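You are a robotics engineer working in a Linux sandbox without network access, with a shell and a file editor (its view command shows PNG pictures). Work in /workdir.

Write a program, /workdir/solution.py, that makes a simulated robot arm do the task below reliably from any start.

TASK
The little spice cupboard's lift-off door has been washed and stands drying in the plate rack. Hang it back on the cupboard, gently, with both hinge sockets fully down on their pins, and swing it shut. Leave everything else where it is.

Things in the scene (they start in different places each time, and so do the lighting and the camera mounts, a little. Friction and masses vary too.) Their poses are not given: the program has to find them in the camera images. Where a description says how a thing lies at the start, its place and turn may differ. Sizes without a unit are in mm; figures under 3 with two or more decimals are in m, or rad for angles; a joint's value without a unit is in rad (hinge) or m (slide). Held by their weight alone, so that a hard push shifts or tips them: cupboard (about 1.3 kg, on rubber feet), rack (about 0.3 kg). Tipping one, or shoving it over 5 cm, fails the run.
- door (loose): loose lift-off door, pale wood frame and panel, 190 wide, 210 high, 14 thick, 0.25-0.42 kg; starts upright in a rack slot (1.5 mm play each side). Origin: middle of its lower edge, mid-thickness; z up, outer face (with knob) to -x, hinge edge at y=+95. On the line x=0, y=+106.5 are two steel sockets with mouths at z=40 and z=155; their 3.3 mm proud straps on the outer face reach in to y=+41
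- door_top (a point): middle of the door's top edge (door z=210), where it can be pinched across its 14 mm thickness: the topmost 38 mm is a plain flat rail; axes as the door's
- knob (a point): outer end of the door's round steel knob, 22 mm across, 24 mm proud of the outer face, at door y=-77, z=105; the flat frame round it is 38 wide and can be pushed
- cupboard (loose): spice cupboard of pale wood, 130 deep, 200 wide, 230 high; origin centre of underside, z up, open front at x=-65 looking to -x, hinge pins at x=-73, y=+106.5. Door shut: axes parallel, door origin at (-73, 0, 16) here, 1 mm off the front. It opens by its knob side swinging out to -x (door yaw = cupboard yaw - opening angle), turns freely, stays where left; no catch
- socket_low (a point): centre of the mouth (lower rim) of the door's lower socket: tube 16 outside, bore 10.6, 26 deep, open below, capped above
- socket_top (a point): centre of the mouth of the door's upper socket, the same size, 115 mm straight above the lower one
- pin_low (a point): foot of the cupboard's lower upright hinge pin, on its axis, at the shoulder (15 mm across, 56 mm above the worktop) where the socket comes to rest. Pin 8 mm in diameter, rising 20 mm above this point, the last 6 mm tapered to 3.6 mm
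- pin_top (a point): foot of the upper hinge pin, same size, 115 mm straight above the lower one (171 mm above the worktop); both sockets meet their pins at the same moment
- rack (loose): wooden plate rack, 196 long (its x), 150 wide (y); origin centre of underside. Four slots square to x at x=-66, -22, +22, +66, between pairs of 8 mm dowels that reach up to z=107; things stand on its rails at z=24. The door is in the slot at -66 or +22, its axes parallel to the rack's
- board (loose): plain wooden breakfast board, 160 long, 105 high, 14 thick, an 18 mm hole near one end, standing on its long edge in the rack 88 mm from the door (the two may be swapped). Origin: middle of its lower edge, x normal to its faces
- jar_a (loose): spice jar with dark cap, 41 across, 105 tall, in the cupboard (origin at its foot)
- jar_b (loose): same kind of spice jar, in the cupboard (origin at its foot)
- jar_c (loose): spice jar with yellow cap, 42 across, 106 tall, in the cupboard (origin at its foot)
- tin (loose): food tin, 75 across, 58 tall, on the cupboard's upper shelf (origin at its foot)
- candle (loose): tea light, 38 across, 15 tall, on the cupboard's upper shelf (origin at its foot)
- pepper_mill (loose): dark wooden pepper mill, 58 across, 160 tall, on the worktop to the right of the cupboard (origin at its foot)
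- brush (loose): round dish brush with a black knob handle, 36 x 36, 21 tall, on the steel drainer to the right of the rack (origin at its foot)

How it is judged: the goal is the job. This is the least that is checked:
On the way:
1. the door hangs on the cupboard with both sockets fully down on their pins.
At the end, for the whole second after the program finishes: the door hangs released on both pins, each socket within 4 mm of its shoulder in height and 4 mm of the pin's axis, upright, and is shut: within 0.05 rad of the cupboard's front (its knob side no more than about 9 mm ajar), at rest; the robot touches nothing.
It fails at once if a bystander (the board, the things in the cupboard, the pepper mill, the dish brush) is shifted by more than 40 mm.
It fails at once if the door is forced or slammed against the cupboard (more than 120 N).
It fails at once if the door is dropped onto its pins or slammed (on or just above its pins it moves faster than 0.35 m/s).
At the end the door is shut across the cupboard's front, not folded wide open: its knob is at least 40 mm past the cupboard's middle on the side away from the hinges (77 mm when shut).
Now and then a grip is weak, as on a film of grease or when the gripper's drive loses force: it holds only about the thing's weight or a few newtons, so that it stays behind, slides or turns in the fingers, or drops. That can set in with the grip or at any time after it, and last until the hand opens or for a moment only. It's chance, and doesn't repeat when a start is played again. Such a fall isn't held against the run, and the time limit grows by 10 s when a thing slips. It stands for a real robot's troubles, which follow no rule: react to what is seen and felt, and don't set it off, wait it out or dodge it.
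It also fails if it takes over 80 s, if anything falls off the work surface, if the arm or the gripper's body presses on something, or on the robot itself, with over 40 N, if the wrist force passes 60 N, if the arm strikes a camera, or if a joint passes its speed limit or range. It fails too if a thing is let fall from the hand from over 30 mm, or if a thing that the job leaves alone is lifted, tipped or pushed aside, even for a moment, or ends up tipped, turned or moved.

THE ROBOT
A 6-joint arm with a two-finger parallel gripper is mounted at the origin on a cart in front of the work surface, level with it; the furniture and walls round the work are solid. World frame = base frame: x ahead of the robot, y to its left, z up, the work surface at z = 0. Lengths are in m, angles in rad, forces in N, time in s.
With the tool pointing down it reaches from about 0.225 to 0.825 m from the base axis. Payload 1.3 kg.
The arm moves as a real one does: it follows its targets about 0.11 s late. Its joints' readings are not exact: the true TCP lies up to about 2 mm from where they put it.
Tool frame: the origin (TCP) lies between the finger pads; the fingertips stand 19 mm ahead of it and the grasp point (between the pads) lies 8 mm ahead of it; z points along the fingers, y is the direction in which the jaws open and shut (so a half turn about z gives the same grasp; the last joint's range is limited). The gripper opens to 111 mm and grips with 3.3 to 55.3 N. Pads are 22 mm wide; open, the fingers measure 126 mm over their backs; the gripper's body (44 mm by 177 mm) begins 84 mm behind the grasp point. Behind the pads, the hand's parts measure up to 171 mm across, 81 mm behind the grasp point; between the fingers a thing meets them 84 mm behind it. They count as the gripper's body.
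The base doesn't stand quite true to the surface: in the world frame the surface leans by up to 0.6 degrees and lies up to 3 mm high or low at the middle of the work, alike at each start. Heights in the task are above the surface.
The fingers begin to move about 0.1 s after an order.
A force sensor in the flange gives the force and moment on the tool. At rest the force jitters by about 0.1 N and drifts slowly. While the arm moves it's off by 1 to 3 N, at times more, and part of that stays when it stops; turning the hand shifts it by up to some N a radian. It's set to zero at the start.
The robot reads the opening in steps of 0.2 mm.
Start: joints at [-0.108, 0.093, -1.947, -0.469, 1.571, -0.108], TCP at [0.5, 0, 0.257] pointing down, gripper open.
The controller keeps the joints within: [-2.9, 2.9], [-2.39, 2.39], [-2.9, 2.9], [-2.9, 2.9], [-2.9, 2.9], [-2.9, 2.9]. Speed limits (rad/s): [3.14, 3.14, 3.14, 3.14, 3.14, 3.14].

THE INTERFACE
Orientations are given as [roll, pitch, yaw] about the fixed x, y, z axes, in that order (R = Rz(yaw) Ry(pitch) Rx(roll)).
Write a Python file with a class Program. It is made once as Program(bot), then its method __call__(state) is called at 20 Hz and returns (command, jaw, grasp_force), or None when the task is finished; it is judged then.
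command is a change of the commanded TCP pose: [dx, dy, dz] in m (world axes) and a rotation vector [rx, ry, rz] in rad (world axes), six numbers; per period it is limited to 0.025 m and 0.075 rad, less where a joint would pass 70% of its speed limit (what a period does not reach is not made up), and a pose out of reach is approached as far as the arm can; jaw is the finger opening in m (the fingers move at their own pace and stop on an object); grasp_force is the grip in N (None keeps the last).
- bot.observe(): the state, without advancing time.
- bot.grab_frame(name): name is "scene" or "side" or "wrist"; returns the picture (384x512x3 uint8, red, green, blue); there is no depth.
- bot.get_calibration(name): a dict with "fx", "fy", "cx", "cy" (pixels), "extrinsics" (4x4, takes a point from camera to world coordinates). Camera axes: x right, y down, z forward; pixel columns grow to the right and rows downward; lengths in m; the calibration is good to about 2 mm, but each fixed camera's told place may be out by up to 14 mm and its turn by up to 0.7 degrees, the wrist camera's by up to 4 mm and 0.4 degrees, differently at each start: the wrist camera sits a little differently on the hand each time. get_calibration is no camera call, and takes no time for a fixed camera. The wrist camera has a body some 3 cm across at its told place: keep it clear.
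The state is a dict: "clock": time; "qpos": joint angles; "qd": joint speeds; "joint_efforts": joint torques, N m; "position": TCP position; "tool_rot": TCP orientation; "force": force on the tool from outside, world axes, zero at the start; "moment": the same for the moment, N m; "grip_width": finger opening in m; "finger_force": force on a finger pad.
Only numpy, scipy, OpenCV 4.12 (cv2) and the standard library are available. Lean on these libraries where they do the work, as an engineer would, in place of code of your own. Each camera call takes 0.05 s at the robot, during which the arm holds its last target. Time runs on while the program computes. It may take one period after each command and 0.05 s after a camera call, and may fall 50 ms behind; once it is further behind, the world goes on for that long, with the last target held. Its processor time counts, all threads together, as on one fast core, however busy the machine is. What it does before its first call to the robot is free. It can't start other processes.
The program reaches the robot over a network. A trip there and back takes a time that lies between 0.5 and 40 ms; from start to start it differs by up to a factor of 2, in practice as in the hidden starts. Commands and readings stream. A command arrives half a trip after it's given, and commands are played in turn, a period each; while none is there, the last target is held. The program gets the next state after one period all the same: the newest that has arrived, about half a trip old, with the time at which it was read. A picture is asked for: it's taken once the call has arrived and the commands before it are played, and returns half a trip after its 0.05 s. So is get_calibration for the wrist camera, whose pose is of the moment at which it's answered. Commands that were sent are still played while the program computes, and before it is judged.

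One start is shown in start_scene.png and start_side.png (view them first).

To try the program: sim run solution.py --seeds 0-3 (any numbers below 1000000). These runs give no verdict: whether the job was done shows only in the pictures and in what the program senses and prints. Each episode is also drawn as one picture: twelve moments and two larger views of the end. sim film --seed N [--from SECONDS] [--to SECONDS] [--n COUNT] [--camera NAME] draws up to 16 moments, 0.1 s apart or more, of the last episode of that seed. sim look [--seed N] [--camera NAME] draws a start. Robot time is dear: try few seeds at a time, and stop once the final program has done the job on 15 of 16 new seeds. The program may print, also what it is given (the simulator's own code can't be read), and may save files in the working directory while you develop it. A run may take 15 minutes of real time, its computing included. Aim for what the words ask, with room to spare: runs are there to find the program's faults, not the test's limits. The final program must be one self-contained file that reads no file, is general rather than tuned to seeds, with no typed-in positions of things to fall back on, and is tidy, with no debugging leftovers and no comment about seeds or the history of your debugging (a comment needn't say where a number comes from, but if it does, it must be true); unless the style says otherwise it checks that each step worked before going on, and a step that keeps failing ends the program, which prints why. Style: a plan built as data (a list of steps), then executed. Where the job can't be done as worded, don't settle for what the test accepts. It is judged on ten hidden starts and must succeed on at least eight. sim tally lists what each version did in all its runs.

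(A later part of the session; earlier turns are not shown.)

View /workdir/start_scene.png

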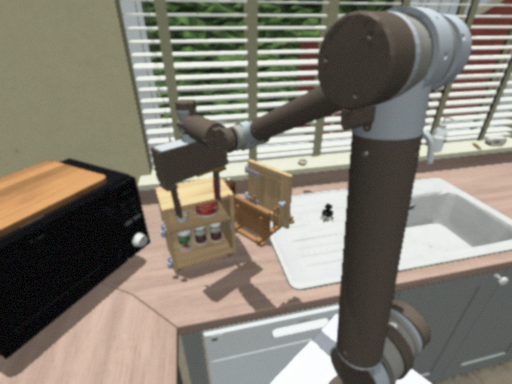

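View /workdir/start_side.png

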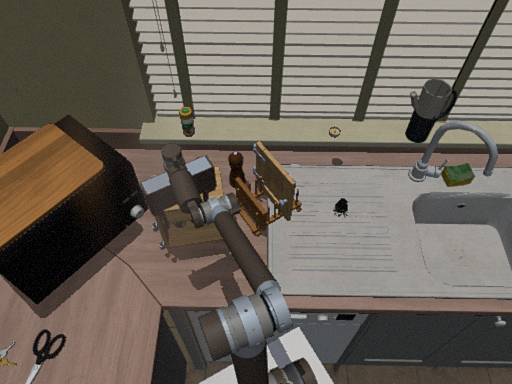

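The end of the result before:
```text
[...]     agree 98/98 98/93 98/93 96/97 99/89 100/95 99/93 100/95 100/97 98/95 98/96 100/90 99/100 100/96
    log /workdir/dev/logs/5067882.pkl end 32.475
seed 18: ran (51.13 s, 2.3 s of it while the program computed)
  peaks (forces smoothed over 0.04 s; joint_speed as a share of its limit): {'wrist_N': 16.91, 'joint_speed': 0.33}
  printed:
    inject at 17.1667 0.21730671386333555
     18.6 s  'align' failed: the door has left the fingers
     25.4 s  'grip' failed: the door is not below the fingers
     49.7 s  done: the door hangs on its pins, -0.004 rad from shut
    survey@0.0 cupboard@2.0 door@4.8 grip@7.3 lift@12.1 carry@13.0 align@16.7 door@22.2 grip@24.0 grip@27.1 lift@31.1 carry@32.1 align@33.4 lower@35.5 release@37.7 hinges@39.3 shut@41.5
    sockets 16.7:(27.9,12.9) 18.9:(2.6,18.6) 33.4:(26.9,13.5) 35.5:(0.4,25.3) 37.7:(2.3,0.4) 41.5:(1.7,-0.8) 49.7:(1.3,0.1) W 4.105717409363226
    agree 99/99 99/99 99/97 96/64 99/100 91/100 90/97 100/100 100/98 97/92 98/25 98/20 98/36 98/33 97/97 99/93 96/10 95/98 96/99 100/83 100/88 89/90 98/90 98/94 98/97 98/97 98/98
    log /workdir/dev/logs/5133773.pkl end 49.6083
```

```bash
cd /workdir; python3 dev/show.py 5019329 v 11 12 13 14 15 16 17 18; cp dev/t.png dev/t2.png;  python3 dev/show.py 5133773 v 8 9 13 14 15 16 17 18; python3 dev/show.py 5133773 s 16.7 22 2 | cut -c1-130;python3 dev/show.py 5019329 s 22.6 25 2 | cut -c1-130; sim film --seed 18 --from 17 --to 27 --n 16
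```

View /workdir/dev/t2.png

View /workdir/dev/t.png

```text
0 2.0 agree [0.99 0.97] arm [ 0.00  0.00  0.00 -0.00  0.00  0.00] door [ 2.86  1.89 -1.31  0.17  0.41  1.27]
1 2.0 agree [0.99 0.80 0.97] arm [-0.13 -0.03 -0.13 -0.01  0.03 -0.01] door [ 0.79 -0.58 -1.41 -0.05  0.38 -0.41]
2 2.0 agree [0.99 0.14 0.97] arm [-0.14  0.01 -0.04 -0.00  0.02 -0.00] door [-1.70  0.01  0.06  0.00  0.00 -2.86]
3 2.0 agree [0.99 0.16 0.97] arm [-0.14  0.02 -0.02  0.00  0.02  0.00] door [-1.10  0.01  0.10  0.00  0.00 -2.42]
4 2.0 agree [1.00 0.80 0.97] arm [ 0.07  0.00 -0.20 -0.00  0.05  0.00] door [ 0.38  0.41 -0.43 -0.06  0.28 -0.05]
5 4.9 agree [0.97 0.33 0.93] arm [ 0.66 -0.54  0.18 -0.01  0.00 -0.02] door [ 1.87 -0.62 -0.46 -0.06  0.17  0.01]
6 7.3 agree [0.99 0.87 0.97] arm [-0.32  0.90  0.42 -0.02  0.01 -0.02] door [ 1.44 -0.31 -0.64 -0.16  0.17 -0.08]
7 8.7 agree [0.16 0.98 0.70] arm [-0.14  0.57 -0.16 -0.00 -0.01 -0.03] door [ 1.13 -0.18 -0.58 -0.22  0.28 -0.10]
8 11.1 agree [0.00 0.89 0.20] arm [-0.13  0.08  0.43  0.01  0.03  0.05] door [ 1.13 -0.18 -0.58 -0.22  0.28 -0.10]
9 12.1 agree [0.00 0.88 0.00] arm [ 0.00  0.00  0.00 -0.00  0.00 -0.00] door [ 0.16 -0.17  1.02 -0.41  0.38 -0.04]
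10 13.1 agree [0.00 0.86 0.00] arm [ 0.00  0.00  0.00  0.00 -0.00  0.00] door [-0.06  0.06  0.22 -0.17  0.19 -0.05]
11 20.3 agree [0.94 0.82 0.75] arm [ 2.56  0.08  0.27 -0.09  0.01 -0.20] door [ 2.37 14.33 -2.59  0.10 -2.19  0.70]
12 20.3 agree [0.96 0.87 0.75] arm [ 2.56  0.12  0.37 -0.10  0.01 -0.19] door [ 2.19 19.26 -2.29  0.16 -0.64  0.75]
13 21.6 agree [1.00 0.94 0.70] arm [ 3.20 -0.02  0.42 -0.06 -0.20 -0.01] door [ 2.22  4.46 -0.11 -0.32  0.88 -0.25]
14 23.2 agree [0.69 0.55 0.20] arm [ 1.85 -3.48 -4.45 -0.21 -0.11 -0.02] door [ 2.22  4.46 -0.11 -0.32  0.88 -0.25]
15 24.4 agree [0.87 0.86 0.00] arm [ 1.18 -0.29 -0.98  0.06  0.22 -0.22] door [ 0.52 -1.19  6.47  0.09  0.39  0.06]
16 26.5 agree [1.00 0.95 0.70] arm [ 3.26  0.13  0.56 -0.05 -0.20 -0.02] door [ 2.62  0.19 -0.07 -0.08  0.26 -0.08]
17 27.8 agree [1.00 0.97 0.70] arm [ 3.27  0.12  0.55 -0.05 -0.20 -0.02] door [ 0.08  0.17 -0.13 -0.09  0.03 -0.02]
18 29.4 agree [0.77 0.88 0.25] arm [ 2.60 -0.30  0.45 -0.00  0.00  0.01] door [ 0.08  0.17 -0.13 -0.09  0.03 -0.02]
19 30.4 agree [0.91 0.85 0.00] arm [ 1.34  0.83  0.44 -0.05  0.24 -0.33] door [0.23 0.70 3.46 0.17 0.34 0.04]
20 32.8 agree [1.00 0.97 0.75] arm [ 3.26  0.13  0.57 -0.05 -0.19 -0.02] door [ 0.03  0.08  0.08 -0.09  0.13 -0.06]
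21 33.6 agree [0.99 0.97 0.70] arm [ 3.28  0.15  0.53 -0.05 -0.20 -0.02] door [-0.28 -0.06 -0.20  0.02 -0.01  0.03]
22 35.3 agree [0.84 0.82 0.25] arm [ 2.46 -0.30  0.00  0.00 -0.00 -0.03] door [-0.28 -0.06 -0.20  0.02 -0.01  0.03]
23 36.3 agree [0.92 0.85 0.00] arm [ 1.28  0.80  0.49 -0.04  0.25 -0.30] door [0.21 0.37 3.78 0.21 0.24 0.11]
24 38.4 agree [1.00 0.95 0.70] arm [ 3.30  0.11  0.56 -0.05 -0.19 -0.01] door [-1.05  0.37 -0.14 -0.09 -0.16 -0.19]
0 2.0 agree [0.99 1.00] arm [ 0.00  0.00  0.00 -0.00 -0.00 -0.00] door [ 4.27  2.75 -2.41  0.06  0.43 -1.50]
1 2.0 agree [0.99 0.99 1.00] arm [-0.20 -0.00 -0.15 -0.01  0.04 -0.01] door [ 2.02  2.00 -1.12 -0.24  0.18 -0.26]
2 2.0 agree [0.99 0.97 1.00] arm [ 0.10  0.00 -0.30  0.00  0.06  0.00] door [ 0.14  0.52  0.02 -0.10  0.18 -0.08]
3 4.8 agree [0.97 0.64 0.97] arm [ 0.43 -0.65  0.19 -0.02  0.02 -0.00] door [ 1.48  0.06 -0.04 -0.12  0.20 -0.00]
4 7.3 agree [0.99 1.00 1.00] arm [-0.07  1.09  0.43 -0.02 -0.02 -0.01] door [ 1.05  0.61 -0.27 -0.16  0.21  0.01]
5 8.8 agree [0.92 1.00 0.75] arm [ 0.13  0.68  0.02 -0.04 -0.01 -0.02] door [ 0.77  0.40 -0.29 -0.13  0.21  0.03]
6 11.0 agree [0.91 0.98 0.25] arm [ 0.02  0.30  0.27 -0.03  0.01  0.02] door [ 0.77  0.40 -0.29 -0.13  0.21  0.03]
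7 12.1 agree [1.00 1.00 0.00] arm [ 0.11  0.59 -0.00 -0.03 -0.00  0.02] door [ 0.09 -0.15  0.49 -0.31  0.34 -0.02]
8 13.0 agree [1.00 0.99 0.00] arm [ 0.07  0.56 -0.01 -0.03 -0.00  0.01] door [-0.05  0.04  0.19 -0.12  0.11 -0.04]
9 16.7 agree [0.97 0.93 0.00] arm [ 3.08 -0.30  1.09 -0.09 -0.01 -0.20] door [ 0.01  0.04 -0.18 -0.33  0.15 -0.03]
10 18.9 agree [0.99 0.26 0.00] arm [ 2.91 -0.23  0.72 -0.11  0.04 -0.17] door [-0.16 -1.45  0.87  0.02  1.40 -2.17]
11 18.9 agree [0.99 0.20 0.00] arm [ 2.94 -0.21  0.82 -0.11  0.03 -0.16] door [-0.88 -0.91  1.18  0.24  0.95 -2.68]
12 18.9 agree [0.99 0.37 0.00] arm [ 2.99 -0.25  0.83 -0.12  0.05 -0.14] door [ 2.19 -1.25  5.22 -0.35  1.35 -0.63]
13 18.9 agree [0.99 0.33 0.00] arm [ 2.96 -0.27  0.68 -0.10  0.06 -0.16] door [ 1.24 -1.69  1.57 -0.31  1.07 -0.75]
14 22.2 agree [0.97 0.98 1.00] arm [ 1.64  0.08 -0.48 -0.10  0.08 -0.14] door [-0.26  3.89 -0.14 -0.09  0.06 -0.32]
15 24.0 agree [0.99 0.93 1.00] arm [ 2.25 -0.05  0.70 -0.04  0.03 -0.16] door [ 0.39  0.18 -0.45 -0.12 -0.20 -0.13]
16 25.4 agree [0.97 0.10 0.75] arm [ 2.90 -0.03  1.30 -0.10 -0.01 -0.13] door [ 0.62  0.12 -0.80 -0.17 -0.64 -0.21]
17 27.1 agree [0.96 0.98 0.75] arm [ 2.90 -0.04  1.37 -0.11  0.01 -0.11] door [ 7.57  0.02 -1.16 -0.10  2.26  0.06]
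18 28.3 agree [0.96 0.99 0.75] arm [ 2.86  0.15  1.44 -0.12 -0.01 -0.13] door [-1.29  0.08 -1.15 -0.24 -0.38 -0.03]
19 30.0 agree [1.00 0.83 0.25] arm [ 2.73 -0.03  2.46 -0.15  0.03 -0.14] door [-1.29  0.08 -1.15 -0.24 -0.38 -0.03]
20 31.1 agree [1.00 0.88 0.00] arm [ 3.01  0.30 -0.46 -0.02  0.04 -0.08] door [0.19 0.52 1.53 0.00 0.28 0.04]
21 32.1 agree [0.89 0.90 0.00] arm [ 2.89  0.23  1.77 -0.06  0.03 -0.12] door [-0.00  0.07  0.08 -0.15  0.10 -0.03]
22 33.4 agree [0.98 0.90 0.00] arm [ 3.03 -0.22  1.19 -0.08 -0.00 -0.18] door [-0.06 -0.14  0.20  0.05  0.09 -0.02]
23 35.5 agree [0.99 0.95 0.00] arm [ 3.09 -0.28  0.72 -0.08  0.05 -0.17] door [-0.01 -0.04  0.13 -0.04  0.13 -0.00]
24 37.7 agree [0.98 0.98 0.00] arm [ 2.85 -0.52  0.34 -0.11  0.02 -0.11] door [ 0.84 -0.47  0.76 -0.18  0.57  0.62]
25 41.5 agree [0.99 0.98 0.00] arm [ 0.54 -1.27  0.23  0.03 -0.02 -0.00] door [ 2.38 -0.14 -0.21 -0.31 -0.06  1.36]
26 49.7 agree [0.98 0.98 0.00] arm [ 0.45 -1.25  0.25  0.03  0.02  0.01] door [ 0.76 -0.10  0.02  0.04  0.30  0.22]
16.82 [510.9 -34.1 205.8] e [ 0.1 -0.1 -2.7] [-0.6 -0.1  0.5] F [ 0.0 -1.8 -4.1] w13.1 ff50.0
16.92 [510.9 -34.1 215.0] e [  0.1  -0.2 -11.9] [-0.4 -0.2  0.2] F [ 0.0 -1.7 -4.1] w13.1 ff50.0
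17.02 [510.9 -34.1 223.5] e [ -3.2   0.4 -21.6] [ 2.4 15.2 -0.0] F [-0.7 -1.4 -5.4] w13.1 ff50.0
17.12 [510.9 -34.1 225.5] e [ -3.3   0.3 -15.4] [ 2.0 16.1 -0.1] F [-0.6 -1.7 -5.1] w13.1 ff50.0
17.22 [513.2 -35.5 225.6] e [-2.0  1.1 -3.2] [-0.4  1.1  0.2] F [ 0.1 -1.9 -2.9] w13.1 ff50.0
17.32 [519.6 -39.2 225.9] e [-8.4  5.0 -1.7] [-0.1  4.5  0.9] F [-0.6 -1.6 -4.4] w13.7 ff3.4
17.42 [526.5 -43.2 226.2] e [-9.7  8.8  4.6] [  6.8 -10.7   1.2] F [ 0.1 -1.1  0.3] w14.5 ff0.2
17.52 [532.6 -46.8 225.9] e [-9.5  6.7  6.6] [ -1.4 -11.0   0.8] F [-0.0 -0.8  0.1] w13.5 ff0.0
17.62 [534.1 -47.6 224.5] e [-4.9  2.3  6.6] [-3.9 -8.5 -0.9] F [ 0.7  0.3 -0.3] w3.0 ff1.0
17.72 [534.1 -47.6 224.5] e [ 0.0 -3.7  5.8] [-8.3 -9.2 -5.6] F [ 0.1 -2.2  3.4] w0.4 ff2.2
17.82 [534.1 -47.6 224.5] e [ 1.6 -5.6  5.4] [-7.8 -9.7 -7.8] F [-0.2 -2.1  5.9] w0.4 ff3.4
17.92 [534.1 -47.6 224.5] e [ 1.8 -6.3  5.3] [ -6.0 -10.5  -9.4] F [ 1.5 -3.1  5.5] w0.4 ff3.3
18.02 [534.1 -47.6 224.5] e [ 1.9 -6.2  5.3] [ -6.9 -10.2  -8.8] F [ 0.9 -2.7  6.0] w0.4 ff3.4
18.12 [534.1 -47.6 224.5] e [ 1.8 -6.0  5.3] [ -7.3 -10.0  -8.4] F [ 0.3 -2.6  6.6] w0.4 ff3.5
18.22 [534.1 -47.6 224.5] e [ 1.8 -5.9  5.4] [-7.3 -9.9 -8.3] F [-0.3 -2.6  6.5] w0.4 ff3.5
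18.32 [534.1 -47.6 224.5] e [ 1.8 -5.9  5.3] [-7.3 -9.9 -8.3] F [-0.1 -2.6  6.5] w0.4 ff3.5
18.42 [534.1 -47.6 224.5] e [ 1.8 -6.0  5.3] [ -7.3 -10.0  -8.4] F [ 0.1 -2.8  6.2] w0.4 ff3.5
18.52 [534.1 -47.6 224.5] e [ 1.8 -6.0  5.3] [ -7.1 -10.0  -8.5] F [ 0.6 -2.8  6.3] w0.4 ff3.4
18.62 [534.1 -47.6 224.5] e [ 1.9 -6.1  5.3] [ -7.1 -10.1  -8.6] F [ 0.7 -2.8  6.4] w0.4 ff3.4
18.72 [534.1 -47.6 224.5] e [ 1.9 -6.1  5.3] [ -7.0 -10.1  -8.7] F [ 0.6 -2.8  6.0] w0.4 ff3.4
18.82 [534.1 -47.6 224.5] e [ 1.9 -6.1  5.3] [ -7.0 -10.1  -8.7] F [ 0.4 -2.8  6.1] w0.4 ff3.4
19.20 [534.1 -47.6 224.5] e [ 1.8 -6.0  5.3] [ -7.2 -10.1  -8.5] F [ 0.5 -2.5  6.2] w0.4 ff3.4
19.30 [533.8 -47.5 224.4] e [ 2.1 -6.2  5.4] [ -7.1 -10.2  -8.5] F [ 0.3 -2.5  6.1] w0.4 ff3.4
19.40 [531.6 -46.2 223.6] e [ 4.3 -7.5  6.3] [ -7.0 -11.7  -8.8] F [ 0.4 -2.6  6.4] w0.4 ff3.4
19.50 [528.4 -44.4 222.3] e [ 7.6 -9.3  7.6] [ -6.8 -14.0  -9.0] F [ 0.3 -2.7  6.2] w0.4 ff3.3
19.60 [525.1 -42.5 220.9] e [ 10.8 -11.2   8.9] [ -7.9 -18.4  -9.7] F [ 0.6 -3.2  8.2] w0.4 ff4.5
19.70 [521.8 -40.6 219.6] e [ 12.9 -11.7  10.3] [ -8.1 -23.8 -10.0] F [ 1.1 -3.0 10.5] w0.4 ff5.6
19.80 [518.5 -38.7 218.3] e [ 14.7 -11.7  11.9] [ -8.9 -31.7  -9.9] F [ 0.9 -2.7 10.2] w0.4 ff5.6
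19.90 [515.2 -36.9 217.0] e [ 16.2 -11.5  13.5] [ -8.7 -38.5  -9.5] F [ 1.4 -2.8 12.0] w0.4 ff6.3
20.00 [512.0 -35.0 215.7] e [ 17.3 -10.8  15.0] [ -7.4 -43.3  -8.7] F [ 2.2 -2.0 13.2] w0.4 ff7.1
20.10 [510.6 -34.2 215.2] e [16.5 -8.8 15.9] [ -7.6 -46.3  -6.8] F [ 2.6 -1.7 15.0] w0.4 ff7.9
20.20 [510.6 -34.2 216.4] e [14.4 -6.0 14.7] [-10.6 -46.7  -3.1] F [ 1.0 -2.4 16.7] w0.4 ff8.7
20.30 [510.6 -34.2 226.4] e [13.5 -4.9  4.8] [-10.6 -46.6  -2.1] F [ 1.4 -2.4 15.7] w0.4 ff8.3
20.40 [510.6 -34.2 241.4] e [11.1 -2.0 -9.8] [  1.9 -39.5  -1.8] F [ 1.4 -0.9 12.2] w0.4 ff6.4
20.50 [510.6 -34.2 253.1] e [  3.4   4.0 -21.1] [17.9 -5.1  2.8] F [-0.2  1.9  1.1] w0.4 ff1.0
20.60 [510.6 -34.2 255.2] e [ -1.5  -2.3 -17.1] [ 4.8 15.3 -4.4] F [-0.7 -1.4 -2.2] w0.4 ff0.0
20.70 [510.1 -35.1 259.3] e [  0.5  -3.2 -10.6] [-0.9 13.1 -7.3] F [-0.4 -1.2 -0.2] w0.4 ff0.0
20.80 [508.5 -37.7 271.8] e [  1.0   1.2 -20.1] [-13.6  29.1  -3.0] F [ 0.3 -2.2 -1.7] w1.6 ff0.0
20.90 [505.8 -42.1 292.6] e [  2.9   8.6 -33.0] [-21.2  43.6   3.9] F [-1.3 -0.9 -1.2] w13.9 ff0.0
21.00 [502.3 -48.0 320.7] e [  5.5  15.4 -44.3] [-28.0  54.3  10.8] F [-1.4 -0.5 -2.0] w29.3 ff0.0
21.10 [498.6 -54.2 349.8] e [  6.0  12.7 -49.5] [-47.0  62.0   7.8] F [ 0.2 -1.2 -2.2] w45.2 ff0.0
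21.20 [495.4 -59.4 374.6] e [  6.0  12.0 -45.5] [-45.7  56.1   7.7] F [ 0.4 -1.7 -1.0] w61.2 ff0.0
21.30 [493.3 -62.8 391.0] e [  4.7   9.2 -33.2] [-37.1  40.5   6.4] F [-0.5 -0.8  0.7] w77.0 ff0.0
21.40 [492.3 -64.5 399.1] e [  2.8   5.3 -18.5] [-25.9  22.3   4.1] F [-0.1 -2.7 -0.5] w92.9 ff0.0
21.50 [492.2 -64.7 400.0] e [ 0.8  0.9 -5.4] [-12.9   6.6  -0.1] F [-0.0 -1.7 -0.3] w107.3 ff0.0
21.60 [492.2 -64.7 400.0] e [-0.4 -2.3 -0.3] [-6.9  1.4 -4.2] F [ 0.4 -2.5 -0.7] w110.5 ff0.0
21.70 [492.2 -64.7 400.0] e [-0.4 -0.3 -0.4] [-1.5  2.3 -0.6] F [ 0.5 -1.1 -1.1] w110.9 ff0.0
21.80 [492.2 -64.7 400.0] e [-0.4  0.1 -0.2] [-0.7  1.8  0.2] F [ 0.7 -1.4 -0.7] w110.9 ff0.0
21.90 [492.2 -64.7 400.0] e [-0.4  0.2 -0.3] [-0.3  1.9  0.3] F [ 0.5 -1.4 -0.9] w111.1 ff0.0
22.00 [492.2 -64.7 400.0] e [-0.1  0.2  0.4] [-0.4  0.4  0.4] F [ 0.3 -1.5 -1.2] w111.1 ff0.0
22.61 [533.7  -6.3 171.4] e [0.3 0.0 5.1] [-0.4 -1.0  0.4] F [ 0.7 -0.4 -0.9] w44.0 ff0.0
22.71 [533.7  -6.3 171.4] e [0.2 0.1 1.5] [-0.1 -0.1  0.3] F [ 0.8  0.2 -0.7] w44.0 ff0.0
22.81 [533.7  -6.3 171.4] e [0.3 0.1 0.9] [-0.1 -0.9  0.3] F [ 0.6  0.6 -0.3] w44.0 ff0.0
22.91 [533.7  -6.3 171.4] e [0.3 0.2 0.9] [-0.0 -1.1  0.4] F [ 0.6  0.2 -0.3] w44.0 ff0.0
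23.01 [533.7  -6.3 171.4] e [0.2 0.2 0.8] [-0.0 -0.8  0.3] F [ 0.6  0.3 -0.3] w44.0 ff0.0
23.11 [534.0  -6.3 171.0] e [-0.1  0.2  1.1] [-0.0 -0.8  0.3] F [ 0.5  0.3 -0.2] w44.0 ff0.0
23.32 [535.9  -6.8 168.4] e [-2.1  0.7  3.6] [-0.1 -2.3  0.4] F [ 0.3  0.3 -0.1] w44.0 ff0.0
23.42 [537.3  -7.2 166.5] e [-3.2  1.0  3.8] [ 0.1 -1.3  0.4] F [-0.2 -0.1  0.1] w44.0 ff0.0
23.52 [537.3  -7.2 166.5] e [-3.1  1.0 -0.4] [0.8 4.6 0.4] F [ 0.3  0.1 -0.6] w44.0 ff0.0
23.62 [537.3  -7.2 166.5] e [-2.8  1.0 -2.1] [1.0 6.7 0.5] F [ 0.5 -0.1 -0.7] w44.0 ff0.0
23.72 [537.3  -7.2 166.5] e [-2.3  0.9 -1.8] [0.9 5.7 0.5] F [ 0.4 -0.0 -0.9] w44.0 ff0.0
23.82 [537.3  -7.2 166.5] e [-1.3  0.8 -0.8] [0.6 3.2 0.4] F [ 0.1  0.1 -0.8] w44.0 ff0.0
23.92 [537.3  -7.2 166.5] e [-0.8  0.8 -0.4] [0.5 2.1 0.7] F [ 0.1  0.3 -0.5] w37.6 ff0.0
24.02 [537.3  -7.2 166.5] e [-0.5  0.5 -0.0] [0.4 1.3 0.4] F [ 0.0  0.1 -0.8] w22.8 ff0.0
24.12 [537.3  -7.2 166.5] e [-0.4  0.5  0.1] [1.2 1.1 0.7] F [-0.0  1.0 -1.0] w12.9 ff50.0
24.22 [537.3  -7.2 166.5] e [-0.3  0.5  0.1] [-0.5  1.1  1.2] F [-0.0  0.4 -1.0] w12.9 ff50.0
24.48 [537.3  -7.2 166.6] e [-0.3  0.6 -0.0] [0.0 1.0 1.3] F [ 0.2  0.5 -0.8] w12.9 ff50.0
24.57 [537.3  -7.2 166.6] e [-0.4  0.6 -0.1] [0.4 1.4 0.5] F [ 0.4  0.6 -2.2] w13.1 ff20.0
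24.68 [537.3  -7.2 166.6] e [0.3 0.5 0.6] [ 0.1 -0.9  0.5] F [ 0.3 -0.2 -0.4] w19.6 ff0.0
24.77 [537.3  -7.2 166.6] e [0.5 0.2 0.7] [ 0.2 -1.0  0.0] F [ 0.3  0.2 -0.8] w34.1 ff0.0
24.88 [537.3  -7.2 166.6] e [0.5 0.1 0.8] [ 0.1 -1.2  0.1] F [ 0.4  0.3 -0.3] w42.8 ff0.0
24.98 [537.3  -7.2 166.6] e [ 0.5 -0.0  0.8] [ 0.1 -1.2 -0.1] F [ 0.5  0.5 -0.7] w43.8 ff0.0
picture: /workdir/pics/part_1_18.png
```

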